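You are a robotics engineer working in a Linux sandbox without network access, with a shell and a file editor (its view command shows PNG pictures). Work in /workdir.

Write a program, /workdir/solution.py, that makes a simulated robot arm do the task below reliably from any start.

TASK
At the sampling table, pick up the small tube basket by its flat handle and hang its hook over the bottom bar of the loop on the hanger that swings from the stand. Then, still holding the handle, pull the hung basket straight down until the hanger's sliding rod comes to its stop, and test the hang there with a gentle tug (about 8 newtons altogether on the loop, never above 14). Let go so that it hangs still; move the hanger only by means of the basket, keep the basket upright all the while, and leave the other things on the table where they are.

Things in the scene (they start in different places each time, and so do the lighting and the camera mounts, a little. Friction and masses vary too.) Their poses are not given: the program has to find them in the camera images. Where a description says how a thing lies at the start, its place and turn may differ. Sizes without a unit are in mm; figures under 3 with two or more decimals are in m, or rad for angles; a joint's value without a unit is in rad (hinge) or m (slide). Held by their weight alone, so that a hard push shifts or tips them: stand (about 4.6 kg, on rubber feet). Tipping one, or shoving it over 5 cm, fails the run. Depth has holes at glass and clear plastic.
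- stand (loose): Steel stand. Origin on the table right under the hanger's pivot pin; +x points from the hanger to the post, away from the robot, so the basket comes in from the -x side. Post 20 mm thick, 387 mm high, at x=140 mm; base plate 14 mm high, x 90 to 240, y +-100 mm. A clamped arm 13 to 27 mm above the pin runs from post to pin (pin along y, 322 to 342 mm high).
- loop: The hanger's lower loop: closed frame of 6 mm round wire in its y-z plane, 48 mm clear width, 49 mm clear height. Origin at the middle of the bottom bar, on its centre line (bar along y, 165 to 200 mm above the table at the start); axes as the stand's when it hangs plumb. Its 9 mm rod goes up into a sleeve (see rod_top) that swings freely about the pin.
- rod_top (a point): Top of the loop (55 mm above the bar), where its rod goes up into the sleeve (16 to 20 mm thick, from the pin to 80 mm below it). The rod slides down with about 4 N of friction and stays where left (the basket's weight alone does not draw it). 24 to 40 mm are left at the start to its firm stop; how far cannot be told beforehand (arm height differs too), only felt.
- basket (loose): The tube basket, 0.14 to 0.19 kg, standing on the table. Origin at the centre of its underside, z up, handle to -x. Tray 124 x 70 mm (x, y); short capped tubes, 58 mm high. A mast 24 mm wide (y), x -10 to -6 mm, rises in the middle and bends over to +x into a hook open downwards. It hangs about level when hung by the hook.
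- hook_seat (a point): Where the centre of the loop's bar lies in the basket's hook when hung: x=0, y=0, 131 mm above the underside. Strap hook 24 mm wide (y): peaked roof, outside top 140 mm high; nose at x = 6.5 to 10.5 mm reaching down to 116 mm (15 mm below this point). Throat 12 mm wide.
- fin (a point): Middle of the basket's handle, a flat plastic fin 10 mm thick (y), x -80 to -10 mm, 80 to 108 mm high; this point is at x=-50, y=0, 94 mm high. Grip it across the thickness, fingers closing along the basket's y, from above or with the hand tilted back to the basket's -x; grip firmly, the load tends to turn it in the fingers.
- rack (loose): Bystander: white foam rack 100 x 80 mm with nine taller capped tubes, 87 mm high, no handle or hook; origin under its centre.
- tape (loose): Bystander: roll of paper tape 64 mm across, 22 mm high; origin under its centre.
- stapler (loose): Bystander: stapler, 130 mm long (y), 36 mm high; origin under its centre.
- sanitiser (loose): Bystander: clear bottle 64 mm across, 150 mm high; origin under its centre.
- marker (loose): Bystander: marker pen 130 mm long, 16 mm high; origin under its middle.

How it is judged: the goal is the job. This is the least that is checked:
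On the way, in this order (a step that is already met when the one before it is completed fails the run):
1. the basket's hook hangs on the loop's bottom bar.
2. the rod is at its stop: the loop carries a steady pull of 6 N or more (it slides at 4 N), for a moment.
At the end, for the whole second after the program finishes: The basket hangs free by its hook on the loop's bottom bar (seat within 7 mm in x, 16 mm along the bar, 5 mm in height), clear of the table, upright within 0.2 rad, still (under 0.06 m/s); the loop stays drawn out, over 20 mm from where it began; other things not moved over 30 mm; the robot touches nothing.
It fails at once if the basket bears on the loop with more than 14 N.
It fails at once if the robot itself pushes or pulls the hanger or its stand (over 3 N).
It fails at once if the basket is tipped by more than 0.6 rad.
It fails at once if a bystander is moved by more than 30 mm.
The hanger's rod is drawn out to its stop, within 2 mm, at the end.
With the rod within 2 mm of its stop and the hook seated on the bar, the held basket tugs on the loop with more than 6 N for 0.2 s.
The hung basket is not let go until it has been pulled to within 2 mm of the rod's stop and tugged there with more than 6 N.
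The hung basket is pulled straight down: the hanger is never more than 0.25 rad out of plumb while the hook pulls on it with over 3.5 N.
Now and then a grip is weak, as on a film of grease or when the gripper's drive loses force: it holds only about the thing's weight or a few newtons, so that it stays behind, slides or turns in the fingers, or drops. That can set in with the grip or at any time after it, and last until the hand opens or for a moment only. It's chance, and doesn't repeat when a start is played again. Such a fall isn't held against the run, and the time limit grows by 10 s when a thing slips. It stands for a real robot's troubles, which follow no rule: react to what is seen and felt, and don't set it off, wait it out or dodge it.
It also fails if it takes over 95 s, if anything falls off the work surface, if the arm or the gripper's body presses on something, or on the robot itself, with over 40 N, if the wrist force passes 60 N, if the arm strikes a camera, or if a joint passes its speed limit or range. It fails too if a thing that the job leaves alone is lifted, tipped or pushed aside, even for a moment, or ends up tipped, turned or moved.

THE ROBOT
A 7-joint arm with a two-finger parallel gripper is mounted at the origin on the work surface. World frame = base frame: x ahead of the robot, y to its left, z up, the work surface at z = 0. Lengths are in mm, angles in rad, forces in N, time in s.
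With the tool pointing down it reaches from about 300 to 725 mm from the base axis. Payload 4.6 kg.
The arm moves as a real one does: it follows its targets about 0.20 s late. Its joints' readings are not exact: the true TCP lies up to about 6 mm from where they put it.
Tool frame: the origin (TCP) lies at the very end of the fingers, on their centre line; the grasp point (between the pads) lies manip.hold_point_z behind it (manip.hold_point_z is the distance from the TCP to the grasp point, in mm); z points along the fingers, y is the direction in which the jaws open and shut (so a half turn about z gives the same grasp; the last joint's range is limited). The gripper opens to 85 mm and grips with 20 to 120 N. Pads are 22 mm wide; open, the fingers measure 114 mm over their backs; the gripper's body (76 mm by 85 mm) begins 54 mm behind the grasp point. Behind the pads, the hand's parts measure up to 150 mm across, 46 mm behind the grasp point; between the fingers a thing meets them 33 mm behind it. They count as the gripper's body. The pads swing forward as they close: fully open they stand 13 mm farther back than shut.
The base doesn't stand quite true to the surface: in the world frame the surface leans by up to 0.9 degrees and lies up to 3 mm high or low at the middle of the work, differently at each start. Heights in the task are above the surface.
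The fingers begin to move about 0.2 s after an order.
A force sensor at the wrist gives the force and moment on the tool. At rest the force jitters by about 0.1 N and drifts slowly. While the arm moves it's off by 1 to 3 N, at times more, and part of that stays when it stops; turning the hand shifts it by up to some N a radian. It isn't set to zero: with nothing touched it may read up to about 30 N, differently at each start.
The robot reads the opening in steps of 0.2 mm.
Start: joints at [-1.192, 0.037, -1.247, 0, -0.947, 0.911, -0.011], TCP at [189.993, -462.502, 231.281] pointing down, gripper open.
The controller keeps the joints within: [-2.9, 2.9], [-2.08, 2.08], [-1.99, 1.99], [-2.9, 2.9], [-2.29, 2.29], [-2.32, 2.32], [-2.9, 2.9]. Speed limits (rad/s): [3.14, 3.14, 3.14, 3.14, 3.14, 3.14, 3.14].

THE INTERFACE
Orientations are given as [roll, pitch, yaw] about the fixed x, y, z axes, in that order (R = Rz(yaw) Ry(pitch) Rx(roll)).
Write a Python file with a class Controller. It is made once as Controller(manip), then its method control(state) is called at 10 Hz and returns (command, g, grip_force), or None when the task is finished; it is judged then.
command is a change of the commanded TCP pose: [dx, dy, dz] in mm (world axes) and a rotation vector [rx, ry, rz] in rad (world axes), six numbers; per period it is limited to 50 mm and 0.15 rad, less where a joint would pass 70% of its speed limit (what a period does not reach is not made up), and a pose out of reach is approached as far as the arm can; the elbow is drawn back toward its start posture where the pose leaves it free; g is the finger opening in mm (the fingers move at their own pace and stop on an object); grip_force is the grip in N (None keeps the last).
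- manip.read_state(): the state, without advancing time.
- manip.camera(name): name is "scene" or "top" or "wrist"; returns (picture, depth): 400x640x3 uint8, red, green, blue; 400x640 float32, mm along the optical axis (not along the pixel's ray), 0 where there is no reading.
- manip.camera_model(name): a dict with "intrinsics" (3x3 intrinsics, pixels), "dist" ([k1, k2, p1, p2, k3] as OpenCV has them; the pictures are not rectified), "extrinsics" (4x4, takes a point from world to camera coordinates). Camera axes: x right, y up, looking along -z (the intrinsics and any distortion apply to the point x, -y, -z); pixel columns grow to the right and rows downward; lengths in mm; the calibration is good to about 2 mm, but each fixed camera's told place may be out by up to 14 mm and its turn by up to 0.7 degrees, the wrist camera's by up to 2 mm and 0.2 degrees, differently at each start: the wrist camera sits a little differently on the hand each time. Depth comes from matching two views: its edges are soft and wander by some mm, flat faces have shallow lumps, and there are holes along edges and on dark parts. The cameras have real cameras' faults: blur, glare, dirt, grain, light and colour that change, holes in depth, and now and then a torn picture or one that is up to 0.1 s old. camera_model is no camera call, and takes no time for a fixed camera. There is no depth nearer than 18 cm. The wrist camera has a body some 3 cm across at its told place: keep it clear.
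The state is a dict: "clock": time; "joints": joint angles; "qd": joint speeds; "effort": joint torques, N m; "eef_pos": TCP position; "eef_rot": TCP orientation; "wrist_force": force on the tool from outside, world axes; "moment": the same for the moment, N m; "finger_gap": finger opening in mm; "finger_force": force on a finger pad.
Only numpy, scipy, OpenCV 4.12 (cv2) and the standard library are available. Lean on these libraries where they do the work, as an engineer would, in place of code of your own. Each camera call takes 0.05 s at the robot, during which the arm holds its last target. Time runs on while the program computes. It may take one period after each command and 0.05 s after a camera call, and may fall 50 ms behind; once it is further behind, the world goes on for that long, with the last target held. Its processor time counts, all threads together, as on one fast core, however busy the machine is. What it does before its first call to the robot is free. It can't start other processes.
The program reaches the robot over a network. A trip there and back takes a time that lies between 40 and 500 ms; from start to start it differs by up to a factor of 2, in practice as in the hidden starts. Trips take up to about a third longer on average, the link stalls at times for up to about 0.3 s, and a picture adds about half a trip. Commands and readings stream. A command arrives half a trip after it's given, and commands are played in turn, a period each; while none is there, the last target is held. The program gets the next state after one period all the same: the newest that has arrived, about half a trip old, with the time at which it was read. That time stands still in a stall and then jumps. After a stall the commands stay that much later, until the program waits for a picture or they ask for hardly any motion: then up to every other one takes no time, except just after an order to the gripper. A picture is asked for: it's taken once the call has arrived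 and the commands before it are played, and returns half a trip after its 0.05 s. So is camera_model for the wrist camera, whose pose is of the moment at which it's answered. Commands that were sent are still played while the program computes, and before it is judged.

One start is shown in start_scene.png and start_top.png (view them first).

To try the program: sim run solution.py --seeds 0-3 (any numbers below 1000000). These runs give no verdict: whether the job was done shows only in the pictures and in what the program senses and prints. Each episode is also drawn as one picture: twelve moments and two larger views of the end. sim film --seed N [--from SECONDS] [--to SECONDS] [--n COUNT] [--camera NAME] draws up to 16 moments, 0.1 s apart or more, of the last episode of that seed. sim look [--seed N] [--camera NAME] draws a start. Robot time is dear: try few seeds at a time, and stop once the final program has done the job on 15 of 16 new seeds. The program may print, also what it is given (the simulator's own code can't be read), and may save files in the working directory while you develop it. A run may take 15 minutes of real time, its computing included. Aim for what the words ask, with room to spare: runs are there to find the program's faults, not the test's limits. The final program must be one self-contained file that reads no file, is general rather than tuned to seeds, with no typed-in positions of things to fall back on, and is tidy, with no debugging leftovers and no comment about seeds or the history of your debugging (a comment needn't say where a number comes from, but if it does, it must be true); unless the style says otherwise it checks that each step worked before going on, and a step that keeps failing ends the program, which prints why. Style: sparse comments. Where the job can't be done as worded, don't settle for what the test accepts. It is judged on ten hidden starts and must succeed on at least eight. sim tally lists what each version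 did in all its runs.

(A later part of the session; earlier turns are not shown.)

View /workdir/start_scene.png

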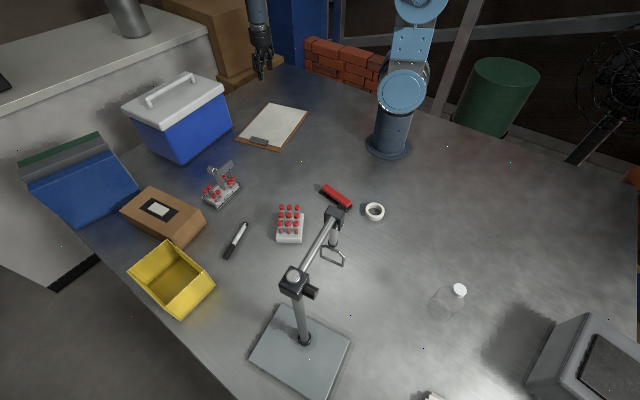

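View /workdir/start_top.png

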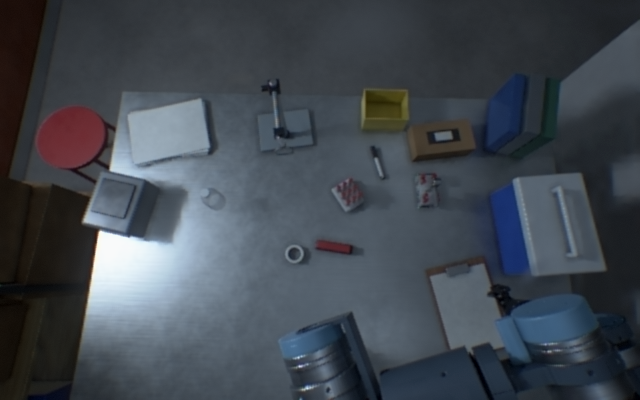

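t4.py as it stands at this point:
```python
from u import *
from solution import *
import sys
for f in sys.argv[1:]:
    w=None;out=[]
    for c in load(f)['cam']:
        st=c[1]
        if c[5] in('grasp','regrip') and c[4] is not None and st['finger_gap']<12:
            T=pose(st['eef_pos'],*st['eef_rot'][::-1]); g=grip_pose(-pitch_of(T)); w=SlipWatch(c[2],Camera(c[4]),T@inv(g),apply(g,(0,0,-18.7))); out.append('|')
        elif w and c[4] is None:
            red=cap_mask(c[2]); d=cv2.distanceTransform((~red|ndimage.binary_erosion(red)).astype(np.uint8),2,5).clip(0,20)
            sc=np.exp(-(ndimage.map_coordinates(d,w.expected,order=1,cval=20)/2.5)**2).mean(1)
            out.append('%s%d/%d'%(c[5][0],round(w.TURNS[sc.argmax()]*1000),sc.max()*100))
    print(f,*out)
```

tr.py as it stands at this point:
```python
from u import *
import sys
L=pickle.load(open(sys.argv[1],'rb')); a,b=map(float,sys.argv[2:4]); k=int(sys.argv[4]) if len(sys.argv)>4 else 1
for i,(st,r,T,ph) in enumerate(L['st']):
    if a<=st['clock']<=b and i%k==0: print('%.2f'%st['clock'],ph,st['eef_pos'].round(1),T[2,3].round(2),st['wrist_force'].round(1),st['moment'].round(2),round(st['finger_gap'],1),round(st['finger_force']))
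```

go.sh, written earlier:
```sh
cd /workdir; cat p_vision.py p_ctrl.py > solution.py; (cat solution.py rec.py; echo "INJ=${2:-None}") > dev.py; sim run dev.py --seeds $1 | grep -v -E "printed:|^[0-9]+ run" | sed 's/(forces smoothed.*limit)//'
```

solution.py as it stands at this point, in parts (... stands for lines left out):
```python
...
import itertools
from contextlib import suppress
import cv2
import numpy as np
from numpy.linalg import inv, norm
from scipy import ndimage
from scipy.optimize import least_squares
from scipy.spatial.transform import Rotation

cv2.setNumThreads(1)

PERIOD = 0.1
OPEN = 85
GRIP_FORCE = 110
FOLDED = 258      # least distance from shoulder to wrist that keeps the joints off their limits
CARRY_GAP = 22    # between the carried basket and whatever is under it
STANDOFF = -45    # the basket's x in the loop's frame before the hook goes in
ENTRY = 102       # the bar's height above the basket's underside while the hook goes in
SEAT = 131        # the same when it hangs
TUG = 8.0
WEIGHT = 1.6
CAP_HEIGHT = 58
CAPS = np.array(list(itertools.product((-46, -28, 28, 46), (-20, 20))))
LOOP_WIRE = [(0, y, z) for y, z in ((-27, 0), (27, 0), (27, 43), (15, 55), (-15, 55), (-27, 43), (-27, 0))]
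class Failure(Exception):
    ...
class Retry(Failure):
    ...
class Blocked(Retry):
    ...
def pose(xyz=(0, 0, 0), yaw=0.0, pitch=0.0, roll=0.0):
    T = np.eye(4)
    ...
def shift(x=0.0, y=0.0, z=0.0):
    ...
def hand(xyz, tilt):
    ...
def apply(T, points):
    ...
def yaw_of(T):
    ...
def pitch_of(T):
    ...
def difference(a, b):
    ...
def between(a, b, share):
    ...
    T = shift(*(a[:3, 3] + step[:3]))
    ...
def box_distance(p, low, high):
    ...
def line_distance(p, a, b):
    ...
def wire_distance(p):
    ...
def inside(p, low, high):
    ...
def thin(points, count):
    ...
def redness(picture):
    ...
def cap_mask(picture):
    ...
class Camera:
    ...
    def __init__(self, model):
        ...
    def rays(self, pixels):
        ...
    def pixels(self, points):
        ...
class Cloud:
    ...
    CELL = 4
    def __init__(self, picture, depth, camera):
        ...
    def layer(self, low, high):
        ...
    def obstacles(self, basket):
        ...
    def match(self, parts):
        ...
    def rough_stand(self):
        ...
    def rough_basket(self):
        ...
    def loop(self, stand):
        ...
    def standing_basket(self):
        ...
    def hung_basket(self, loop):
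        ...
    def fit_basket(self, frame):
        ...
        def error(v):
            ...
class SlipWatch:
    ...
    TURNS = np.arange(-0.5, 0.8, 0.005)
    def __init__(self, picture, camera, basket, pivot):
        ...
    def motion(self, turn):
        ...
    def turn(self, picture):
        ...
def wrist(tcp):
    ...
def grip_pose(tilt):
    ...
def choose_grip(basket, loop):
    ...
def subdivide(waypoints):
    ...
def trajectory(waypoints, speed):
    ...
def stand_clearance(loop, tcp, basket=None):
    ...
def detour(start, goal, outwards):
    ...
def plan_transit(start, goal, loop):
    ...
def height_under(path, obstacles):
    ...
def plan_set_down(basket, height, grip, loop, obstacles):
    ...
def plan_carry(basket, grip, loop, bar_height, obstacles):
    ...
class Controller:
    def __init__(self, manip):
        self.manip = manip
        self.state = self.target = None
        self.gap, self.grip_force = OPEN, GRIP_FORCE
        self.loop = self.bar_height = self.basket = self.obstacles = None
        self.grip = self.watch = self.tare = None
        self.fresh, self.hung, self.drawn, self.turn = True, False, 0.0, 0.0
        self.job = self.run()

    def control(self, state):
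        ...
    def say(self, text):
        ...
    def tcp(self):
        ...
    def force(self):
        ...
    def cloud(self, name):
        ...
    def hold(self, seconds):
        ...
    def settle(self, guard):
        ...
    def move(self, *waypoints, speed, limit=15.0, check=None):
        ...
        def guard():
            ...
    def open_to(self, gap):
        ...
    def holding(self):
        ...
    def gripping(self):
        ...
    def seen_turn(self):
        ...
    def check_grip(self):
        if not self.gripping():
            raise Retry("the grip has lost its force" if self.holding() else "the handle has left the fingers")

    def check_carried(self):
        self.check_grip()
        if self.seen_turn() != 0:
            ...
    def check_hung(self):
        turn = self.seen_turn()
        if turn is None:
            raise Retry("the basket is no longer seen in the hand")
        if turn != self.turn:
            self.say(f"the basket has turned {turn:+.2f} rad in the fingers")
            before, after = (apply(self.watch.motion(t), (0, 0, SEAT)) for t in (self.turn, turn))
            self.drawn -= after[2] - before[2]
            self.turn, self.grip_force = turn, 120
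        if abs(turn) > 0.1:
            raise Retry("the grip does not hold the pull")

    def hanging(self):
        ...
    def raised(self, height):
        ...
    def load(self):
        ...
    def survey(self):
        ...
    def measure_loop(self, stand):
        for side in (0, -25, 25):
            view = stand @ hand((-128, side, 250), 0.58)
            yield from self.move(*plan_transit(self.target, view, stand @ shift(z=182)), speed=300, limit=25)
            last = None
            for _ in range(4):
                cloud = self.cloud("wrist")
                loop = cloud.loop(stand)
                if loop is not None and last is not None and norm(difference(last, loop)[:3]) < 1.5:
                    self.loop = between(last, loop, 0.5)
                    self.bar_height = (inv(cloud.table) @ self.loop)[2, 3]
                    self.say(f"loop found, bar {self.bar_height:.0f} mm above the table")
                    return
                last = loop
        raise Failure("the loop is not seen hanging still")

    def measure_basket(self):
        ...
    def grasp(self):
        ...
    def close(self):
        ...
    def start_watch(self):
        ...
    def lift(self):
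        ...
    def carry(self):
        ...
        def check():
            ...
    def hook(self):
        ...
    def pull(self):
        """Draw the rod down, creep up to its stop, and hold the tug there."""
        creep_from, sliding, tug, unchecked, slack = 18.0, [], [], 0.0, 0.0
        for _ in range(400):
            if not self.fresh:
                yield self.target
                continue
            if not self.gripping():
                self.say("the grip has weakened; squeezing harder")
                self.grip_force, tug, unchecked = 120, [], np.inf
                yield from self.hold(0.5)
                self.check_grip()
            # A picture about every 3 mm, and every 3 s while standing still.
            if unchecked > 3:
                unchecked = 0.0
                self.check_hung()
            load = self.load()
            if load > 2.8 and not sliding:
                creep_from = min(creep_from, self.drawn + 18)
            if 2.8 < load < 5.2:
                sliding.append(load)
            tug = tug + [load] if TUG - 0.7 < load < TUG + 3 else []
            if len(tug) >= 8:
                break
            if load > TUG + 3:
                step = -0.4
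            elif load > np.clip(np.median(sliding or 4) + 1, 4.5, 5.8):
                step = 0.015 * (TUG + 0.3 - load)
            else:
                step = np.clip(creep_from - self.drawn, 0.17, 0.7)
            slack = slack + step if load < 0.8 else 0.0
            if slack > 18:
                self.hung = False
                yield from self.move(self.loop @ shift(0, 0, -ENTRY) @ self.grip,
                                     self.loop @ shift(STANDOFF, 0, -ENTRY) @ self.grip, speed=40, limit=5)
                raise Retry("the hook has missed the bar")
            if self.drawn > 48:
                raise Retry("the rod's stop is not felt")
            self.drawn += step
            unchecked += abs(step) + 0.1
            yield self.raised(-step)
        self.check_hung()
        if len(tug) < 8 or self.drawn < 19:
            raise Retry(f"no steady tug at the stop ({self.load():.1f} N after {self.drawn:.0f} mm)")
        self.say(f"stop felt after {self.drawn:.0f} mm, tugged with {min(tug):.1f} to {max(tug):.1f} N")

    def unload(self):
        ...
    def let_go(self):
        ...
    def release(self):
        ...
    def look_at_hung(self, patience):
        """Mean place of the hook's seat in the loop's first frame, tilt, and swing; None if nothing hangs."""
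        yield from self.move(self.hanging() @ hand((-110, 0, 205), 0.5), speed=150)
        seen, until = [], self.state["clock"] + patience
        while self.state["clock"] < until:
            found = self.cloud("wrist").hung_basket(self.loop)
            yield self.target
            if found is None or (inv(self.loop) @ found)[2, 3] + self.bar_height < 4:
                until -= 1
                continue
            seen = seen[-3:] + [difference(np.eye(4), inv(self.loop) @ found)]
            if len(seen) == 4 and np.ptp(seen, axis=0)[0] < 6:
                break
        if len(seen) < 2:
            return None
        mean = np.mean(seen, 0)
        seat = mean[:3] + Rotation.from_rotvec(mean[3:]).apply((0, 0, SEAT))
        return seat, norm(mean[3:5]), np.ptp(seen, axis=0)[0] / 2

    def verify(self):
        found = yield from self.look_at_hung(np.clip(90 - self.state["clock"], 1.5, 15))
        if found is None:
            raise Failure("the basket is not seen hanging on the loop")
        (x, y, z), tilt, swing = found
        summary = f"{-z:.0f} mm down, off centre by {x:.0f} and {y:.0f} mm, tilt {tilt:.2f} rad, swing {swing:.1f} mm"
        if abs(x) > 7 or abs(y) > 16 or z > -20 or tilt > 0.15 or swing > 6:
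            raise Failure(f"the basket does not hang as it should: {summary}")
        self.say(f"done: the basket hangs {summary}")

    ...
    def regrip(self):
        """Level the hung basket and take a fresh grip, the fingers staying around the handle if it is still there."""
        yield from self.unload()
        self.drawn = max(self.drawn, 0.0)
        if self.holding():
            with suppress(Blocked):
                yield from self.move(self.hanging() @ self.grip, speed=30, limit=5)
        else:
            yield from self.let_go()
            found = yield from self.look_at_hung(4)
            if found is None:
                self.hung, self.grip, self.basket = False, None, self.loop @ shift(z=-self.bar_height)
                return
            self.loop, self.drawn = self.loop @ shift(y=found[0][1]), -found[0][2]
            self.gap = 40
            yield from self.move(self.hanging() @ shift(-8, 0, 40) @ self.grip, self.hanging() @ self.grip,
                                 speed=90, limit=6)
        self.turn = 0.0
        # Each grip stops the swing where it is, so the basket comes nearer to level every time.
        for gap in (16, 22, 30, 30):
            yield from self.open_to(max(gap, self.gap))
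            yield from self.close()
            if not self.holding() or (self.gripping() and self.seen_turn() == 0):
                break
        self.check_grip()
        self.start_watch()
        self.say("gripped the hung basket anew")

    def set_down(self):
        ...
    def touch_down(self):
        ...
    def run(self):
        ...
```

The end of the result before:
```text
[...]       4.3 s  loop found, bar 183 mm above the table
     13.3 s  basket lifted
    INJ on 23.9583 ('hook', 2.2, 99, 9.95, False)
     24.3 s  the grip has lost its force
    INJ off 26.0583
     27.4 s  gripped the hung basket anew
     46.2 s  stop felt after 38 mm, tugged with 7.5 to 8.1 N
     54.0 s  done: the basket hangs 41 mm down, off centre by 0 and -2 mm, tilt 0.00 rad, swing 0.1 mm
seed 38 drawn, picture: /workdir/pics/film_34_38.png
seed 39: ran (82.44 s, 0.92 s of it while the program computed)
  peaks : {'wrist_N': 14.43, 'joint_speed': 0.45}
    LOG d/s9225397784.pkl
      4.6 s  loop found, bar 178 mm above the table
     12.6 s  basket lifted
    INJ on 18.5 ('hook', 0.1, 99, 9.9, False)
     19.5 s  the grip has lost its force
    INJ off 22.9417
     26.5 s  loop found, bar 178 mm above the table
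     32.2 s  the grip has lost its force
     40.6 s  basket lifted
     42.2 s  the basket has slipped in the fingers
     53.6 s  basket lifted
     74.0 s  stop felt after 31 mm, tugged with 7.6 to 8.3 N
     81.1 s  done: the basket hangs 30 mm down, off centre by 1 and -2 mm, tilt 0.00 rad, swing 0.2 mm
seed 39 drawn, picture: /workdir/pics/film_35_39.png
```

```bash
cd /workdir; python3 t4.py d/s9158929466.pkl d/s9225397784.pkl | cut -c1-260; sim film --seed 39 --from 18.5 --to 24 --n 12 --camera wrist;  cp $(ls -t pics/* | head -1) m.png; sim film --seed 38 --from 23.6 --to 28 --n 12 --camera wrist;  cp $(ls -t pics/* | head -1) m2.png; python3 -c "
import cv2,numpy as np
cv2.imwrite('m.png',np.vstack([cv2.imread('m.png'),cv2.imread('m2.png')]))"; python3 tr.py d/s9225397784.pkl 18 24 3;  python3 tr.py d/s9225397784.pkl 40.5 46 2
```

View /workdir/m.png

```text
d/s9158929466.pkl | l0/97 c0/96 c0/96 c0/96 c0/96 c5/94 c5/92 c0/92 c5/92 c0/94 c5/88 c5/88 h5/89 r30/72 | p0/97 p0/97 p0/98 p0/98 p0/97 p0/97 p0/97 p0/97 p0/97 p0/96 p0/95 p0/95 p-5/95 p-5/95 p-5/94 p-5/95 p-5/93
d/s9225397784.pkl | l0/98 c0/98 c0/96 c0/93 c0/92 c0/94 c0/93 c0/93 c0/93 h5/83 | | l0/98 c0/98 c170/57 c170/57 c170/57 c170/57 | l0/98 c0/97 c0/97 c0/97 h5/88 p0/89 p0/90 p0/90 p0/90 p0/89 p0/89 p0/89 p0/89 p0/89 p0/89 p0/89 p0/89 p0/89 p0/89 p-5/89 p-5/89
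picture: /workdir/pics/part_2_39.png
picture: /workdir/pics/part_3_38.png
18.40 hook [451.  273.2 155.5] 155.14 [-18.8  19.4  -8.6] [-0.25  0.49  0.48] 8.6 107
18.69 hook [450.9 273.  155.4] 155.18 [-18.7  19.6  -8.6] [-0.25  0.48  0.48] 8.6 107
18.99 hook [453.9 272.7 155.4] 155.14 [-18.8  19.4  -8.6] [-0.25  0.47  0.48] 9.9 6
19.30 hook [451.6 272.7 155.1] 155.14 [-19.   19.5  -8.4] [-0.26  0.49  0.46] 9.9 6
19.74 set_down [450.8 273.1 155.3] 150.18 [-18.9  19.6  -8.5] [-0.25  0.49  0.47] 9.9 6
20.04 set_down [450.8 273.3 151.1] 135.3 [-18.7  20.1  -8.3] [-0.26  0.47  0.48] 9.9 6
20.34 set_down [450.9 273.1 137.8] 120.42 [-18.9  20.1  -8.8] [-0.26  0.5   0.47] 9.9 6
20.64 set_down [451.2 273.  122.9] 105.53 [-18.8  19.6  -8.3] [-0.25  0.48  0.47] 9.9 6
20.94 set_down [451.5 272.8 108. ] 90.65 [-19.2  19.6  -8.6] [-0.25  0.48  0.47] 9.9 6
21.24 set_down [451.4 273.1  93.4] 85.69 [-19.2  19.4  -8.9] [-0.25  0.49  0.47] 9.9 6
21.53 set_down [451.4 273.2  86.6] 85.69 [-18.7  19.6  -8.4] [-0.26  0.49  0.47] 9.9 6
21.84 set_down [451.4 273.2  86. ] 84.36 [-18.8  19.5  -8.5] [-0.27  0.49  0.47] 9.9 6
22.14 set_down [451.4 273.2  84.8] 81.69 [-19.1  19.7  -8.2] [-0.26  0.49  0.45] 9.9 6
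22.44 set_down [451.4 273.2  82.3] 81.69 [-19.   19.4  -8.4] [-0.25  0.48  0.47] 9.9 6
22.74 set_down [451.4 273.2  81.9] 81.69 [-18.9  19.5  -8.4] [-0.26  0.49  0.47] 9.9 6
23.03 set_down [451.5 273.3  82. ] 81.69 [-18.8  19.5  -7. ] [-0.29  0.25  0.46] 10.9 0
23.34 set_down [451.5 273.2  82. ] 81.69 [-18.8  19.4  -6.8] [-0.28  0.25  0.46] 18.7 0
23.64 set_down [451.5 273.2  82. ] 89.0 [-18.8  19.4  -7. ] [-0.27  0.25  0.46] 39.9 0
23.94 set_down [448.9 273.3  88. ] 110.93 [-19.   19.7  -7.6] [-0.3   0.25  0.46] 39.9 0
40.73 carry [449.7 269.6  95. ] 100.85 [-19.   19.6  -8.5] [-0.24  0.49  0.47] 8.6 107
40.92 carry [449.7 269.6  97. ] 112.74 [-19.1  19.3  -8.6] [-0.23  0.49  0.47] 8.6 107
41.12 carry [450.8 271.9 103.9] 134.0 [-18.8  19.7  -8.9] [-0.23  0.5   0.49] 8.6 107
41.47 carry [451.4 273.2 130.2] 148.87 [-19.2  19.4  -8.1] [-0.26  0.46  0.47] 8.6 107
41.67 carry [451.3 272.9 139.9] 155.25 [-19.5  19.5  -8.8] [-0.27  0.47  0.45] 8.6 107
41.87 carry [451.2 273.  150.6] 155.25 [-19.1  19.2  -8.6] [-0.26  0.46  0.47] 8.5 108
42.62 set_down [451.1 272.9 155.5] 150.5 [-19.   19.3  -8.6] [-0.26  0.48  0.46] 8.5 108
42.83 set_down [450.9 272.6 154.7] 141.0 [-18.5  18.9  -8.7] [-0.27  0.47  0.46] 8.5 108
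43.02 set_down [450.9 273.  147.7] 131.49 [-19.1  19.3  -8.6] [-0.25  0.47  0.47] 8.5 108
43.23 set_down [451.2 272.8 138.6] 121.99 [-19.   19.5  -9. ] [-0.25  0.47  0.47] 8.5 108
43.42 set_down [451.5 272.7 129.1] 112.49 [-18.8  19.1  -8.4] [-0.25  0.47  0.46] 8.5 108
43.62 set_down [451.5 272.8 120. ] 104.57 [-19.   19.6  -8.4] [-0.26  0.47  0.47] 8.5 108
43.83 set_down [451.5 273.  110.4] 102.99 [-19.1  19.2  -7.7] [-0.26  0.48  0.47] 8.5 108
44.02 set_down [451.5 273.1 104.7] 102.99 [-18.8  19.7  -8.7] [-0.25  0.48  0.47] 8.5 108
44.23 set_down [451.5 273.1 103.5] 102.52 [-18.8  19.3  -8.6] [-0.25  0.47  0.47] 8.5 108
44.42 set_down [451.5 273.1 103.2] 100.16 [-19.1  19.3  -8.5] [-0.25  0.46  0.46] 8.5 108
44.62 set_down [451.5 273.1 102. ] 97.33 [-18.9  19.5  -8.4] [-0.26  0.46  0.47] 8.5 108
44.83 set_down [451.5 273.1  99.6] 94.5 [-18.9  18.9  -8.4] [-0.25  0.48  0.47] 8.5 108
45.02 set_down [452.  273.4  97.4] 97.41 [-20.6  19.3   0.5] [-0.52 -0.87  0.39] 8.5 109
45.23 set_down [452.8 274.   96.5] 97.41 [-21.7  18.4   7. ] [-0.84 -1.91  0.22] 8.5 110
45.42 set_down [452.8 273.7  97.1] 97.41 [-18.2  19.4  -2.1] [-0.44 -1.14  0.48] 9.1 58
45.62 set_down [452.2 273.2  96.9] 97.41 [-19.1  19.4  -7. ] [-0.28  0.25  0.47] 10.9 0
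45.83 set_down [452.1 273.3  97.4] 97.41 [-19.   19.2  -7. ] [-0.28  0.24  0.47] 13.9 0
```

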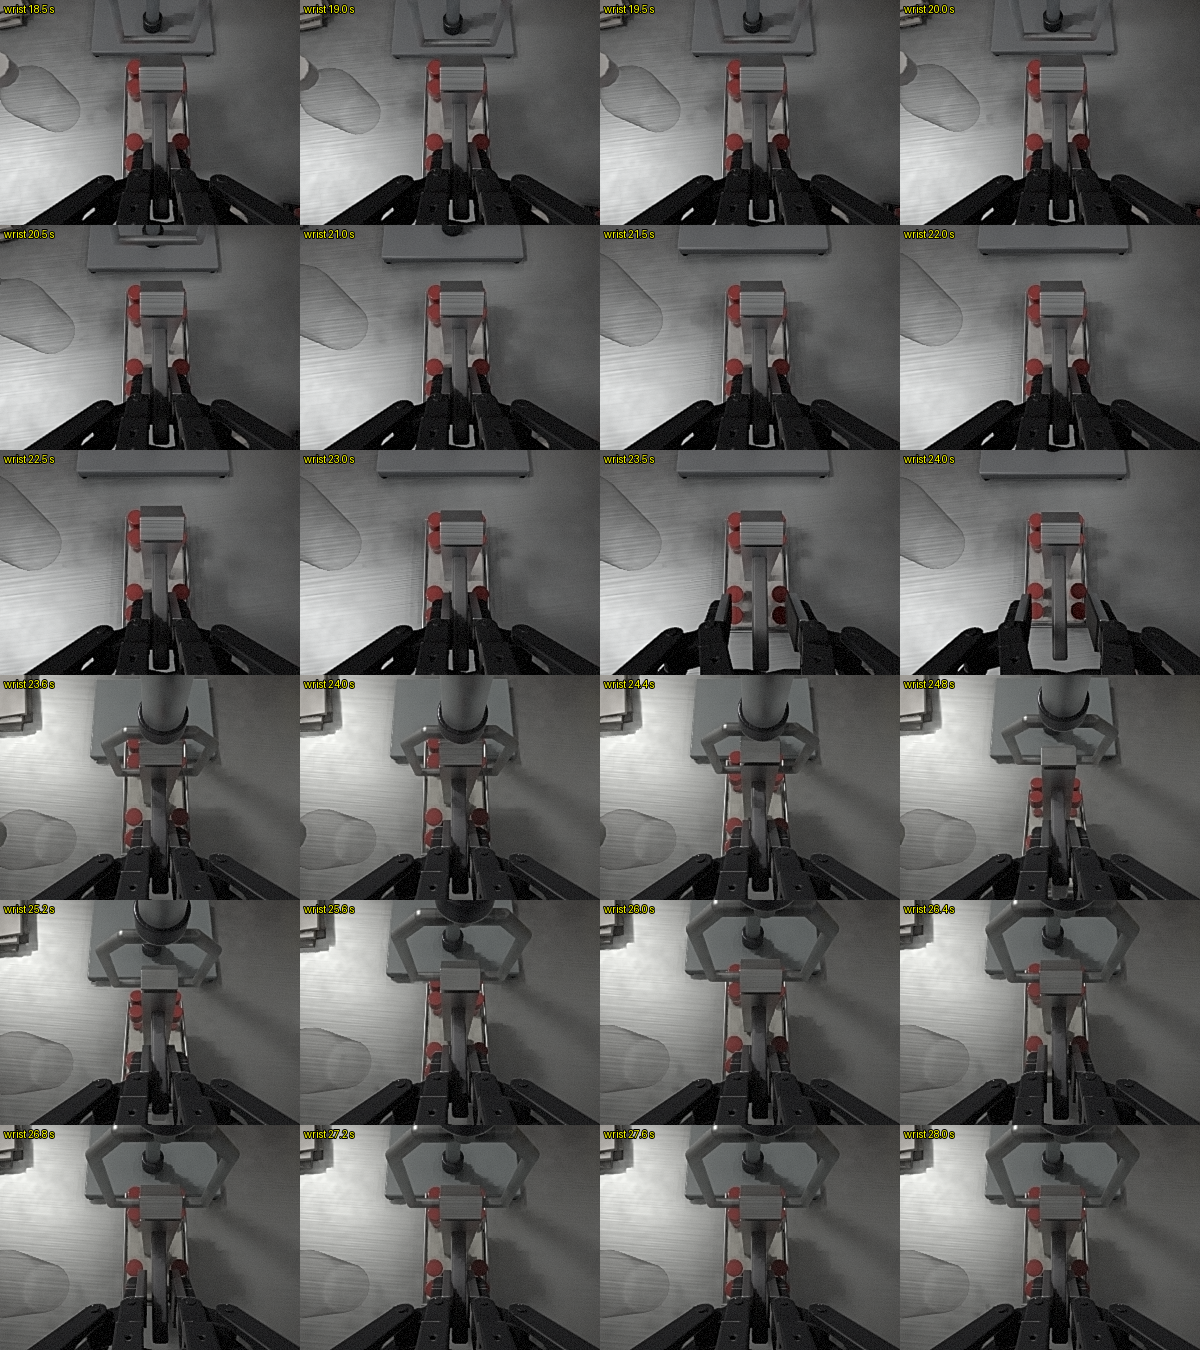

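```bash
cd /workdir; python3 - <<'E'
s=open('p_ctrl.py').read()
def rep(a,b):
    global s
    assert a in s,a
    s=s.replace(a,b)
rep('''            if not self.gripping():
                self.say("the grip has weakened; squeezing harder")
                self.grip_force, tug, unchecked = 120, [], np.inf
                yield from self.hold(0.5)
                self.check_grip()
''','''            if not self.holding():
                raise Retry("the handle has left the fingers")
            if self.grip_force < MAX_GRIP_FORCE and (self.turn or not self.gripping()):
                self.say("the grip is weak; squeezing harder and pulling slowly")
                self.grip_force, creep_from = MAX_GRIP_FORCE, 0.0
''')
rep("self.turn, self.grip_force = turn, 120","self.turn = turn")
rep("        creep_from, sliding, tug, unchecked, slack = 18.0, [], [], 0.0, 0.0","        creep_from = self.free_travel - self.drawn_earlier\n        sliding, tug, unchecked, slack = [], [], 0.0, 0.0")
rep("self.drawn + 18)","self.drawn + self.free_travel)")
rep("or self.drawn < 19:","or self.drawn + self.drawn_earlier < self.free_travel:")
rep('''        self.fresh, self.hung, self.drawn, self.turn = True, False, 0.0, 0.0
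''','''        self.fresh, self.hung = True, False
        self.turn = 0.0            # of the basket in the fingers
        self.drawn = 0.0           # depth of the hook's seat below the bar as last measured
        self.drawn_earlier = 0.0   # by attempts before that measurement
        self.free_travel = 18.0    # what can be drawn quickly with no fear of meeting the stop
''')
rep('''                    self.bar_height = (inv(cloud.table) @ self.loop)[2, 3]
''','''                    height = (inv(cloud.table) @ self.loop)[2, 3]
                    self.drawn_earlier += (self.bar_height or height) - height
                    self.bar_height = height
''')
rep("        self.drawn = max(self.drawn, 0.0)\n","        self.drawn, self.free_travel = max(self.drawn, 0.0), 12.0\n")
rep("or z > -20 or","or self.drawn_earlier - z < 20 or")
rep("in the loop's first frame","in the loop's measured frame")
rep('''        found = yield from self.look_at_hung(np.clip(90 - self.state["clock"], 1.5, 15))
''','''        time_left = TIME_LIMIT - self.state["clock"]
        if time_left < 7:
            self.say("the basket is let go; no time is left to check how it hangs")
            return
        found = yield from self.look_at_hung(min(time_left - 5, 15))
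''')
rep("for _ in range(400):","for _ in range(450):")
open('p_ctrl.py','w').write(s)
s=open('p_vision.py').read()
rep("GRIP_FORCE = 110\n","GRIP_FORCE = 110\nMAX_GRIP_FORCE = 120\n"); rep("PERIOD = 0.1\n","PERIOD = 0.1\nTIME_LIMIT = 95\n")
open('p_vision.py','w').write(s)
E
bash go.sh 40 "('carry',2.5,0.5,11.8,False)" & sleep 4; wait; bash go.sh 41 "('hook',2.2,0.6,11.8,False)"; bash go.sh 42 "('pull',3,99,9.98,False)"; bash go.sh 43 "('pull',3,1.2,9.98,True)"; cat solution.py
```

```text
seed 40: ran (55.1 s, 0.63 s of it while the program computed)
  peaks : {'wrist_N': 30.42, 'joint_speed': 0.5}
    LOG d/s9434638403.pkl
      4.1 s  loop found, bar 173 mm above the table
     12.6 s  basket lifted
    INJ on 15.25 ('carry', 2.5, 0.5, 11.8, False)
     15.7 s  the grip has lost its force
    INJ off 16.15
     25.3 s  basket lifted
     46.1 s  stop felt after 28 mm, tugged with 7.4 to 7.8 N
     53.7 s  done: the basket hangs 28 mm down, off centre by 0 and 1 mm, tilt 0.00 rad, swing 0.2 mm
seed 40 drawn, picture: /workdir/pics/film_36_40.png
seed 41: ran (60.83 s, 0.51 s of it while the program computed)
  peaks : {'wrist_N': 8.16, 'joint_speed': 0.42}
    LOG d/s9500496645.pkl
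      4.3 s  loop found, bar 179 mm above the table
     13.8 s  basket lifted
    INJ on 25.2417 ('hook', 2.2, 0.6, 11.8, False)
     25.6 s  the grip has lost its force
    INJ off 25.85
     29.2 s  the handle has left the fingers
     39.2 s  gripped the hung basket anew
     51.6 s  stop felt after 37 mm, tugged with 7.4 to 8.2 N
     59.4 s  done: the basket hangs 36 mm down, off centre by 1 and -1 mm, tilt 0.00 rad, swing 0.2 mm
seed 41 drawn, picture: /workdir/pics/film_37_41.png
seed 42: ran (53.71 s, 0.49 s of it while the program computed)
  peaks : {'wrist_N': 8.06, 'joint_speed': 0.42}
    LOG d/s9572062770.pkl
      4.0 s  loop found, bar 183 mm above the table
     12.4 s  basket lifted
    INJ on 27.4083 ('pull', 3, 99, 9.98, False)
     27.8 s  the grip is weak; squeezing harder and pulling slowly
     29.7 s  the basket has turned -0.07 rad in the fingers
     31.2 s  the basket has turned -0.12 rad in the fingers
     31.2 s  the grip does not hold the pull
    INJ off 32.3083
     33.4 s  gripped the hung basket anew
     45.0 s  stop felt after 27 mm, tugged with 7.5 to 8.0 N
     52.4 s  done: the basket hangs 26 mm down, off centre by 1 and -0 mm, tilt 0.01 rad, swing 0.2 mm
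seed 42 drawn, picture: /workdir/pics/film_38_42.png
seed 43: ran (54.18 s, 0.53 s of it while the program computed)
  peaks : {'wrist_N': 6.18, 'joint_speed': 0.28}
    LOG d/s9641387324.pkl
      3.6 s  loop found, bar 186 mm above the table
     10.9 s  basket lifted
    INJ on 21.3083 ('pull', 3, 1.2, 9.98, True)
     22.4 s  the basket has turned -0.07 rad in the fingers
     22.5 s  the grip is weak; squeezing harder and pulling slowly
    INJ off 22.5417
     44.1 s  stop felt after 40 mm, tugged with 7.3 to 7.7 N
     52.8 s  done: the basket hangs 38 mm down, off centre by 0 and -1 mm, tilt 0.00 rad, swing 0.2 mm
seed 43 drawn, picture: /workdir/pics/film_39_43.png
"""Hang the tube basket on the stand's loop, draw the rod to its stop, tug, and let go.

Lengths in mm, angles in rad, forces in N. Poses are 4x4 matrices.
"""
import itertools
from contextlib import suppress

import cv2
import numpy as np
from numpy.linalg import inv, norm
from scipy import ndimage
from scipy.optimize import least_squares
from scipy.spatial.transform import Rotation

cv2.setNumThreads(1)

PERIOD = 0.1
TIME_LIMIT = 95
OPEN = 85
GRIP_FORCE = 110
MAX_GRIP_FORCE = 120
FOLDED = 258      # least distance from shoulder to wrist that keeps the joints off their limits
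CARRY_GAP = 22    # between the carried basket and whatever is under it
STANDOFF = -45    # the basket's x in the loop's frame before the hook goes in
ENTRY = 102       # the bar's height above the basket's underside while the hook goes in
SEAT = 131        # the same when it hangs
TUG = 8.0
WEIGHT = 1.6
CAP_HEIGHT = 58
CAPS = np.array(list(itertools.product((-46, -28, 28, 46), (-20, 20))))
LOOP_WIRE = [(0, y, z) for y, z in ((-27, 0), (27, 0), (27, 43), (15, 55), (-15, 55), (-27, 43), (-27, 0))]


class Failure(Exception):
    """The job cannot go on."""


class Retry(Failure):
    """A step did not work; the basket has to be gripped anew."""


class Blocked(Retry):
    """A move met an unexpected force."""


# Geometry

def pose(xyz=(0, 0, 0), yaw=0.0, pitch=0.0, roll=0.0):
    T = np.eye(4)
    T[:3, :3] = Rotation.from_euler("xyz", [roll, pitch, yaw]).as_matrix()
    T[:3, 3] = xyz
    return T


def shift(x=0.0, y=0.0, z=0.0):
    return pose((x, y, z))


def hand(xyz, tilt):
    """Tool pose pointing down, leaning back towards -x, with the camera in front."""
    return pose(xyz, pitch=-tilt, roll=np.pi)


def apply(T, points):
    return np.asarray(points, float) @ T[:3, :3].T + T[:3, 3]


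def yaw_of(T):
    return np.arctan2(T[1, 0], T[0, 0])


def pitch_of(T):
    return -np.arcsin(T[2, 0])


def difference(a, b):
    return np.r_[b[:3, 3] - a[:3, 3], Rotation.from_matrix(b[:3, :3] @ a[:3, :3].T).as_rotvec()]


def between(a, b, share):
    step = share * difference(a, b)
    T = shift(*(a[:3, 3] + step[:3]))
    T[:3, :3] = Rotation.from_rotvec(step[3:]).as_matrix() @ a[:3, :3]
    return T


def box_distance(p, low, high):
    q = np.maximum(np.subtract(low, p), p - high)
    return norm(np.maximum(q, 0), axis=1) + np.minimum(q.max(1), 0)


def line_distance(p, a, b):
    along = np.subtract(b, a)
    t = np.clip((p - a) @ along / (along @ along), 0, 1)
    return norm(p - a - t[:, None] * along, axis=1)


def wire_distance(p):
    return np.min([line_distance(p, a, b) for a, b in zip(LOOP_WIRE, LOOP_WIRE[1:])], 0)


def inside(p, low, high):
    return ((p > low) & (p < high)).all(1)


def thin(points, count):
    return points[np.linspace(0, len(points) - 1, min(count, len(points))).astype(int)]


# Vision

def redness(picture):
    sample = picture[::10, ::10].reshape(-1, 3) + 1.0
    cast = np.median(sample / sample[:, 1:2], 0).astype(np.float32)
    r, g, b = cv2.split(cv2.GaussianBlur(picture, (0, 0), 1.2) / cast)
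    return (r - np.maximum(g, b)) / (r + 30)


def cap_mask(picture):
    """The held basket's red caps, in the middle of the wrist picture, however pale the exposure makes them."""
    red = redness(picture)
    return red > max(0.1, 0.5 * np.percentile(red[::2, 240:400:2], 98.5))


class Camera:
    """A camera model, with its pose in OpenCV's axes."""

    def __init__(self, model):
        self.K, self.dist = model["intrinsics"], model["dist"]
        self.pose = inv(model["extrinsics"]) @ np.diag([1.0, -1, -1, 1])

    def rays(self, pixels):
        if not len(pixels):
            return np.zeros((0, 3))
        flat = cv2.undistortPoints(np.array(pixels, np.float32, order="C")[:, None], self.K, self.dist)
        return cv2.convertPointsToHomogeneous(flat)[:, 0]

    def pixels(self, points):
        return cv2.projectPoints(points, np.zeros(3), np.zeros(3), self.K, self.dist)[0][:, 0]


class Cloud:
    """What stands on the table, as points in the frame `table`, whose z = 0 is the surface."""

    CELL = 4

    def __init__(self, picture, depth, camera):
        seen = depth > 0
        self.table, self.eye, self.focal = np.eye(4), camera.pose[:3, 3], camera.K[0, 0]
        self.points, self.red = np.zeros((0, 3)), np.zeros(0, bool)
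        points = apply(camera.pose, camera.rays(np.argwhere(seen)[:, ::-1]) * depth[seen, None])
        in_reach = (points[:, 0] > 250) & (np.hypot(points[:, 0], points[:, 1]) < 1050)
        low = thin(points[in_reach & (abs(points[:, 2]) < 40)], 3000)
        if len(low) < 1000:
            return
        A = np.c_[low[:, :2], np.ones(len(low))]
        plane = np.array([0, 0, np.median(low[:, 2])])
        for band in (20, 10, 6, 4, 3, 3):
            on = abs(A @ plane - low[:, 2]) < band
            plane = np.linalg.lstsq(A[on], low[on, 2], rcond=None)[0]
        self.table = pose((0, 0, plane[2]), pitch=-plane[0], roll=plane[1])
        self.eye = apply(inv(self.table), self.eye)
        points = apply(inv(self.table), points)
        keep = in_reach & (points[:, 2] > 8) & (points[:, 2] < 420)
        self.points, self.red = points[keep], redness(picture)[seen][keep] > 0.1

    def layer(self, low, high):
        return (self.points[:, 2] > low) & (self.points[:, 2] < high)

    def obstacles(self, basket):
        """Plan positions and heights of solid things, without the basket, the hanger and stray points."""
        p = self.points[self.layer(12, 156)]
        p = p[~inside(apply(inv(basket), p)[:, :2], (-95, -48), (75, 48))]
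        cells, member = np.unique(np.ravel_multi_index((p // 10).astype(int).T + 128, (256,) * 3),
                                  return_inverse=True)
        area = np.bincount(member, (norm(p - self.eye, axis=1) / self.focal) ** 2)
        return (np.transpose(np.unravel_index(cells[area > 40], (256,) * 3)) - 127.5) * 10

    def match(self, parts):
        """Best score (up to 1) and level pose of a plan-view template of (points, spots, weight)."""
        anchor = self.points[parts[0][0], :2]
        if not len(anchor):
            return 0.0, None
        margin = int(max(norm(spots, axis=1).max() for _, spots, _ in parts) / self.CELL) + 2
        corner = anchor.min(0) - 60 - margin * self.CELL
        rows, columns = ((np.ptp(anchor, axis=0) + 120) / self.CELL).astype(int)
        shape = (rows + 2 * margin, columns + 2 * margin)
        index = np.round((self.points[:, :2] - corner) / self.CELL).astype(int)
        grids = []
        for chosen, spots, weight in parts:
            grid = np.zeros(shape, np.float32)
            grid[tuple(index[chosen & inside(index, -1, shape)].T)] = 1
            grids.append(np.minimum(2.5 * cv2.GaussianBlur(grid, (0, 0), 1), 1) * (weight / len(spots)))
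        best = 0.0, None
        for yaw in np.arange(-np.pi, np.pi, 0.07):
            score = np.zeros((rows, columns), np.float32)
            turn = pose(yaw=yaw)[:2, :2].T / self.CELL
            for grid, (_, spots, _) in zip(grids, parts):
                for i, j in np.round(spots @ turn).astype(int) + margin:
                    score += grid[i:i + rows, j:j + columns]
            _, peak, _, (j, i) = cv2.minMaxLoc(cv2.blur(score, (3, 3)))
            if peak > best[0]:
                best = peak, pose((*(corner + np.add((i, j), margin) * self.CELL), 0), yaw)
        return best

    def rough_stand(self):
        plate = list(itertools.product((105, 165, 225), (-85, -45, 45, 85)))
        return self.match([(self.layer(335, 380), [(x, 0) for x in range(-5, 120, 20)], 0.5),
                           (self.layer(335, 380), [(-25, 0), (60, -30), (60, 30)], -0.5),
                           (self.layer(376, 398), [(140, 0)], 0.2),
                           (self.layer(9, 21), plate, 0.3)])

    def rough_basket(self):
        return self.match([(self.layer(98, 117), [(x, 0) for x in range(-72, -15, 11)], 0.4),
                           (self.layer(98, 117), [(-50, -22), (-50, 22), (40, 0)], -0.3),
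                           (self.layer(124, 148), [(0, 0)], 0.2),
                           (self.layer(44, 98), list(itertools.product((-45, 0, 45), (-50, 50))), -0.3),
                           (self.layer(44, 68) & self.red, CAPS, 0.4)])

    def loop(self, stand):
        """World pose of the loop near a rough pose of the stand, or None."""
        frame = pose((*stand[:2, 3], 0), yaw_of(stand))
        p = apply(inv(frame), self.points)
        p = p[inside(p, (-45, -70, 125), (45, 70, 262))]
        if len(p) < 150:
            return None
        # Depth shows the wire's near side; its centre line lies a little farther along each ray.
        rays = p - apply(inv(frame), self.eye)
        p = p + 2.2 * rays / norm(rays, axis=1)[:, None]
        x = np.median(p[:, 0])
        p = thin(p[abs(p[:, 0] - x) < 9], 600)
        if len(p) < 100:
            return None
        start = [x, np.percentile(p[:, 1], [4, 96]).mean(), np.percentile(p[:, 2], 6), 0]
        fit = least_squares(lambda v: wire_distance(apply(inv(pose(v[:3], v[3])), p)), start,
                            loss="cauchy", f_scale=2.5, x_scale=[1, 1, 1, 0.04], max_nfev=30)
        found = pose(fit.x[:3], fit.x[3])
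        on = apply(inv(found), p[fit.fun < 4])
        sides = np.sum(on[:, 1] > 22), np.sum(on[:, 1] < -22), np.sum((on[:, 2] < 4) & (abs(on[:, 1]) < 22))
        return self.table @ frame @ found if min(sides) > 15 and len(on) > 0.4 * len(p) else None

    def standing_basket(self):
        score, guess = self.rough_basket()
        found = self.fit_basket(guess) if score > 0.5 else None
        if found is None or abs(found[2, 3]) > 20:
            return None
        flat = abs(found[2, 3]) < 4 and abs(pitch_of(found)) < 0.06
        return self.table @ (pose((*found[:2, 3], 0), yaw_of(found)) if flat else found)

    def hung_basket(self, loop):
        frame = inv(self.table) @ loop
        p = apply(inv(frame), self.points)
        fin = p[inside(p, (-65, -24, -78), (-25, 24, -10))]
        if len(fin) < 60:
            return None
        _, y, z = np.median(fin[fin[:, 2] > np.percentile(fin[:, 2], 90) - 8], 0)
        found = self.fit_basket(frame @ shift(0, y, z - 108))
        return None if found is None else self.table @ found

    def fit_basket(self, frame):
        p = apply(inv(frame), self.points)
        p = thin(p[inside(p, (-95, -16, 90), (22, 16, 148))], 700)
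        if len(p) < 200:
            return None

        def error(v):
            q = apply(inv(pose(v[:3], v[3], v[4])), p)
            fin = box_distance(q, (-80, -5, 60), (0, 5, 108))
            roof = 0.85 * (q[:, 2] - 140) + 0.53 * abs(q[:, 0])
            hook = np.maximum(box_distance(q, (-10, -12, 60), (10.5, 12, 140)), roof)
            return np.r_[np.minimum(fin, hook), 0.06 * q[:, 1]]

        fit = least_squares(error, np.zeros(5), loss="soft_l1", f_scale=0.7,
                            x_scale=[1, 1, 1, 0.02, 0.02], max_nfev=25)
        if np.mean(abs(fit.fun[:len(p)]) < 2) < 0.7:
            return None
        return frame @ pose(fit.x[:3], fit.x[3], fit.x[4])


class SlipWatch:
    """Sees the basket turn between the fingers, by the outlines of its red caps in the wrist picture.

    Sliding shifts the caps in much the same way, so it reads as a turn too.
    """

    TURNS = np.arange(-0.5, 0.8, 0.005)

    def __init__(self, picture, camera, basket, pivot):
        self.pivot = pivot
        red = cap_mask(picture)
        pixels = np.argwhere(red & ~ndimage.binary_erosion(red))[:, ::-1]
        eye = inv(basket) @ camera.pose
        rays = camera.rays(pixels) @ eye[:3, :3].T
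        outline = eye[:3, 3] + rays * (CAP_HEIGHT - eye[2, 3]) / rays[:, 2:]
        outline = thin(outline[norm(outline[:, None, :2] - CAPS, axis=2).min(1) < 12], 150)
        if len(outline) < 40:
            raise Retry("the basket is not seen in the hand")
        turned = np.vstack([apply(inv(eye) @ self.motion(turn), outline) for turn in self.TURNS])
        self.expected = camera.pixels(turned).T[::-1].reshape(2, len(self.TURNS), -1)

    def motion(self, turn):
        return pose(self.pivot, pitch=turn) @ shift(*-self.pivot)

    def turn(self, picture):
        """The turn since the first picture, nose down positive, or None if the basket is not seen."""
        red = cap_mask(picture)
        off_outline = (~red | ndimage.binary_erosion(red)).astype(np.uint8)
< truncated lines 360-577 >
...ip.camera("wrist")[0])
            self.state = self.manip.read_state()
            if turn is not None and abs(turn - self.turn) < 0.033:
                return self.turn
        return turn

    def check_grip(self):
        if not self.gripping():
            raise Retry("the grip has lost its force" if self.holding() else "the handle has left the fingers")

    def check_carried(self):
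        self.check_grip()
        if self.seen_turn() != 0:
            raise Retry("the basket has slipped in the fingers")

    def check_hung(self):
        turn = self.seen_turn()
        if turn is None:
            raise Retry("the basket is no longer seen in the hand")
        if turn != self.turn:
            self.say(f"the basket has turned {turn:+.2f} rad in the fingers")
            before, after = (apply(self.watch.motion(t), (0, 0, SEAT)) for t in (self.turn, turn))
            self.drawn -= after[2] - before[2]
            self.turn = turn
        if abs(turn) > 0.1:
            raise Retry("the grip does not hold the pull")

    def hanging(self):
        return self.loop @ shift(z=-SEAT - self.drawn)

    def raised(self, height):
        return shift(*height * self.loop[:3, 2]) @ self.target

    def load(self):
        """Force on the loop: the tare was taken with the basket's weight in the hand."""
        return (self.force() - self.tare) @ self.loop[:3, 2]

    # Steps

    def survey(self):
        stands, baskets = [], []
        for _ in range(3):
            for name in ("top", "scene"):
                cloud = self.cloud(name)
                stands.append(cloud.rough_stand())
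                baskets.append((*cloud.rough_basket(), cloud))
            stand_score, stand = max(stands, key=lambda found: found[0])
            basket_score, self.basket, cloud = max(baskets, key=lambda found: found[0])
            if min(stand_score, basket_score) > 0.65:
                break
        if min(stand_score, basket_score) < 0.45:
            raise Failure(f"the {'stand' if stand_score < basket_score else 'basket'} is not seen")
        self.obstacles = cloud.obstacles(self.basket)
        return stand

    def measure_loop(self, stand):
        for side in (0, -25, 25):
            view = stand @ hand((-128, side, 250), 0.58)
            yield from self.move(*plan_transit(self.target, view, stand @ shift(z=182)), speed=300, limit=25)
            last = None
            for _ in range(4):
                cloud = self.cloud("wrist")
                loop = cloud.loop(stand)
                if loop is not None and last is not None and norm(difference(last, loop)[:3]) < 1.5:
                    self.loop = between(last, loop, 0.5)
                    height = (inv(cloud.table) @ self.loop)[2, 3]
                    self.drawn_earlier += (self.bar_height or height) - height
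                    self.bar_height = height
                    self.say(f"loop found, bar {self.bar_height:.0f} mm above the table")
                    return
                last = loop
        raise Failure("the loop is not seen hanging still")

    def measure_basket(self):
        for back, side in ((-95, 0), (-75, 20), (-115, -20)):
            view = self.basket @ hand((back, side, 200), 0.5)
            yield from self.move(*plan_transit(self.target, view, self.loop), speed=250, limit=25)
            for _ in range(2):
                found = self.cloud("wrist").standing_basket()
                if found is not None:
                    self.basket = found
                    return
        raise Failure("the basket is not seen standing on the table")

    def grasp(self):
        grip = choose_grip(self.basket, self.loop)
        self.gap = 40
        yield from self.move(self.basket @ shift(-8, 0, 40) @ grip, self.basket @ grip, speed=90, limit=10)
        yield from self.close()
        self.check_grip()
        # The pads centre and square the fin, so only its place in their plane is taken from the camera.
        seen = inv(self.basket) @ self.tcp()
        self.grip, self.turn = hand((seen[0, 3], 0, seen[2, 3]), -pitch_of(seen)), 0.0
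        self.start_watch()

    def close(self):
        self.grip_force = GRIP_FORCE
        for self.gap in np.minimum(self.gap, (24, 15, 12)):
            yield self.target
        self.gap = 0
        for _ in range(10):
            yield self.target
            if self.gripping():
                break
        yield self.target

    def start_watch(self):
        picture = self.manip.camera("wrist")[0]
        self.watch = SlipWatch(picture, Camera(self.manip.camera_model("wrist")), self.tcp() @ inv(self.grip),
                               apply(self.grip, (0, 0, -self.manip.hold_point_z)))

    def lift(self):
        yield from self.move(self.basket @ shift(z=16) @ self.grip, speed=40, check=self.check_grip)
        self.check_carried()
        self.say("basket lifted")

    def carry(self):
        route = plan_carry(self.basket, self.grip, self.loop, self.bar_height, self.obstacles)
        ticks = itertools.count(1)

        def check():
            if next(ticks) % 6 == 0 or not self.gripping():
                self.check_carried()

        yield from self.move(*(T @ self.grip for T in route), speed=130, limit=10, check=check)
        self.check_carried()

    def hook(self):
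        """Pass the hook through the loop until the mast just meets the bar, then lower it around the bar."""
        standoff = self.target
        self.tare, self.drawn = (yield from self.hold(0.3)), -7.0
        try:
            yield from self.move(self.loop @ shift(4, 0, -ENTRY) @ self.grip, speed=50, limit=4, check=self.check_grip)
            self.check_carried()
        except Retry as reason:
            over_bar = (inv(self.loop) @ self.tcp() @ inv(self.grip))[0, 3] > -14
            self.hung = over_bar and not isinstance(reason, Blocked)
            if not self.hung and self.holding():
                yield from self.move(standoff, speed=60)
            raise
        self.hung = True
        self.tare = yield from self.hold(0.3)
        yield from self.move(self.loop @ shift(4, 0, -118) @ self.grip, self.hanging() @ self.grip,
                             speed=25, limit=5, check=self.check_grip)

    def pull(self):
        """Draw the rod down, creep up to its stop, and hold the tug there."""
        creep_from = self.free_travel - self.drawn_earlier
        sliding, tug, unchecked, slack = [], [], 0.0, 0.0
        for _ in range(450):
            if not self.fresh:
                yield self.target
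                continue
            if not self.holding():
                raise Retry("the handle has left the fingers")
            if self.grip_force < MAX_GRIP_FORCE and (self.turn or not self.gripping()):
                self.say("the grip is weak; squeezing harder and pulling slowly")
                self.grip_force, creep_from = MAX_GRIP_FORCE, 0.0
            # A picture about every 3 mm, and every 3 s while standing still.
            if unchecked > 3:
                unchecked = 0.0
                self.check_hung()
            load = self.load()
            if load > 2.8 and not sliding:
                creep_from = min(creep_from, self.drawn + self.free_travel)
            if 2.8 < load < 5.2:
                sliding.append(load)
            tug = tug + [load] if TUG - 0.7 < load < TUG + 3 else []
            if len(tug) >= 8:
                break
            if load > TUG + 3:
                step = -0.4
            elif load > np.clip(np.median(sliding or 4) + 1, 4.5, 5.8):
                step = 0.015 * (TUG + 0.3 - load)
            else:
                step = np.clip(creep_from - self.drawn, 0.17, 0.7)
            slack = slack + step if load < 0.8 else 0.0
            if slack > 18:
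                self.hung = False
                yield from self.move(self.loop @ shift(0, 0, -ENTRY) @ self.grip,
                                     self.loop @ shift(STANDOFF, 0, -ENTRY) @ self.grip, speed=40, limit=5)
                raise Retry("the hook has missed the bar")
            if self.drawn > 48:
                raise Retry("the rod's stop is not felt")
            self.drawn += step
            unchecked += abs(step) + 0.1
            yield self.raised(-step)
        self.check_hung()
        if len(tug) < 8 or self.drawn + self.drawn_earlier < self.free_travel:
            raise Retry(f"no steady tug at the stop ({self.load():.1f} N after {self.drawn:.0f} mm)")
        self.say(f"stop felt after {self.drawn:.0f} mm, tugged with {min(tug):.1f} to {max(tug):.1f} N")

    def unload(self):
        """Ease up until the pull is off the loop."""
        for _ in range(40):
            if self.load() < WEIGHT + 2.5:
                break
            step = (0.12 if self.load() > TUG - 1 else 0.04) * self.fresh
            self.drawn -= step
            yield self.raised(step)
        yield from self.hold(0.3)

    def let_go(self):
        for self.gap in np.maximum(self.gap, (9, 10, 11, 12, 14)):
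            yield self.target
        yield from self.open_to(40)
        yield from self.move(self.raised(15) @ shift(z=-35), speed=90)
        self.gap = OPEN

    def release(self):
        yield from self.unload()
        if self.turn:
            level = self.hanging() @ shift(z=1) @ inv(self.watch.motion(self.turn)) @ self.grip
            with suppress(Blocked):
                yield from self.move(level, speed=5, limit=5)
        yield from self.let_go()

    def look_at_hung(self, patience):
        """Mean place of the hook's seat in the loop's measured frame, tilt, and swing; None if nothing hangs."""
        yield from self.move(self.hanging() @ hand((-110, 0, 205), 0.5), speed=150)
        seen, until = [], self.state["clock"] + patience
        while self.state["clock"] < until:
            found = self.cloud("wrist").hung_basket(self.loop)
            yield self.target
            if found is None or (inv(self.loop) @ found)[2, 3] + self.bar_height < 4:
                until -= 1
                continue
            seen = seen[-3:] + [difference(np.eye(4), inv(self.loop) @ found)]
            if len(seen) == 4 and np.ptp(seen, axis=0)[0] < 6:
                break
        if len(seen) < 2:
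            return None
        mean = np.mean(seen, 0)
        seat = mean[:3] + Rotation.from_rotvec(mean[3:]).apply((0, 0, SEAT))
        return seat, norm(mean[3:5]), np.ptp(seen, axis=0)[0] / 2

    def verify(self):
        time_left = TIME_LIMIT - self.state["clock"]
        if time_left < 7:
            self.say("the basket is let go; no time is left to check how it hangs")
            return
        found = yield from self.look_at_hung(min(time_left - 5, 15))
        if found is None:
            raise Failure("the basket is not seen hanging on the loop")
        (x, y, z), tilt, swing = found
        summary = f"{-z:.0f} mm down, off centre by {x:.0f} and {y:.0f} mm, tilt {tilt:.2f} rad, swing {swing:.1f} mm"
        if abs(x) > 7 or abs(y) > 16 or self.drawn_earlier - z < 20 or tilt > 0.15 or swing > 6:
            raise Failure(f"the basket does not hang as it should: {summary}")
        self.say(f"done: the basket hangs {summary}")

    # Recovery

    def regrip(self):
        """Level the hung basket and take a fresh grip, the fingers staying around the handle if it is still there."""
        yield from self.unload()
        self.drawn, self.free_travel = max(self.drawn, 0.0), 12.0
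        if self.holding():
            with suppress(Blocked):
                yield from self.move(self.hanging() @ self.grip, speed=30, limit=5)
        else:
            yield from self.let_go()
            found = yield from self.look_at_hung(4)
            if found is None:
                self.hung, self.grip, self.basket = False, None, self.loop @ shift(z=-self.bar_height)
                return
            self.loop, self.drawn = self.loop @ shift(y=found[0][1]), -found[0][2]
            self.gap = 40
            yield from self.move(self.hanging() @ shift(-8, 0, 40) @ self.grip, self.hanging() @ self.grip,
                                 speed=90, limit=6)
        self.turn = 0.0
        # Each grip stops the swing where it is, so the basket comes nearer to level every time.
        for gap in (16, 22, 30, 30):
            yield from self.open_to(max(gap, self.gap))
            yield from self.close()
            if not self.holding() or (self.gripping() and self.seen_turn() == 0):
                break
        self.check_grip()
        self.start_watch()
        self.say("gripped the hung basket anew")

    def set_down(self):
        """Stand the basket on the table, if it is still in the hand, and let go of it."""
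        if self.grip is not None:
            carried = self.target @ inv(self.grip)
            height = (inv(self.basket) @ carried)[2, 3]
            self.basket = start = carried @ shift(z=-height)
            if self.holding() and height > 18:
                self.basket = plan_set_down(start, height, self.grip, self.loop, self.obstacles)
                if norm(difference(start, self.basket)) > 1:
                    # A basket that has swung nose down reaches 52 mm lower.
                    tallest = height_under(subdivide([start, self.basket]), self.obstacles)
                    over = shift(z=max(height, tallest + 55 if tallest else 0)) @ self.grip
                    yield from self.move(start @ over, self.basket @ over, speed=130)
            if self.holding() and height > 4:
                with suppress(Blocked):
                    yield from self.touch_down()
        self.grip = None
        yield from self.let_go()

    def touch_down(self):
        turn = self.seen_turn()
        near = 7 - apply(self.watch.motion(0.7 if turn is None else abs(turn)), (62, 0, 0))[2]
        if (inv(self.basket) @ self.target @ inv(self.grip))[2, 3] > near + 15:
            yield from self.move(self.basket @ shift(z=near) @ self.grip, speed=50, limit=5)
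        yield from self.move(self.basket @ shift(z=3) @ self.grip, speed=15, limit=3)

    def run(self):
        stand, loop_known = self.survey(), False
        for _ in range(6):
            try:
                if self.hung:
                    yield from self.regrip()
                if not self.hung:
                    if self.gap < OPEN:
                        yield from self.set_down()
                    if not loop_known:
                        yield from self.measure_loop(stand)
                        loop_known = True
                    for step in (self.measure_basket, self.grasp, self.lift, self.carry):
                        yield from step()
                    loop_known = False
                    yield from self.hook()
                yield from self.pull()
                break
            except Retry as reason:
                self.say(reason)
        else:
            raise Failure("six attempts have failed")
        yield from self.release()
        yield from self.verify()
```

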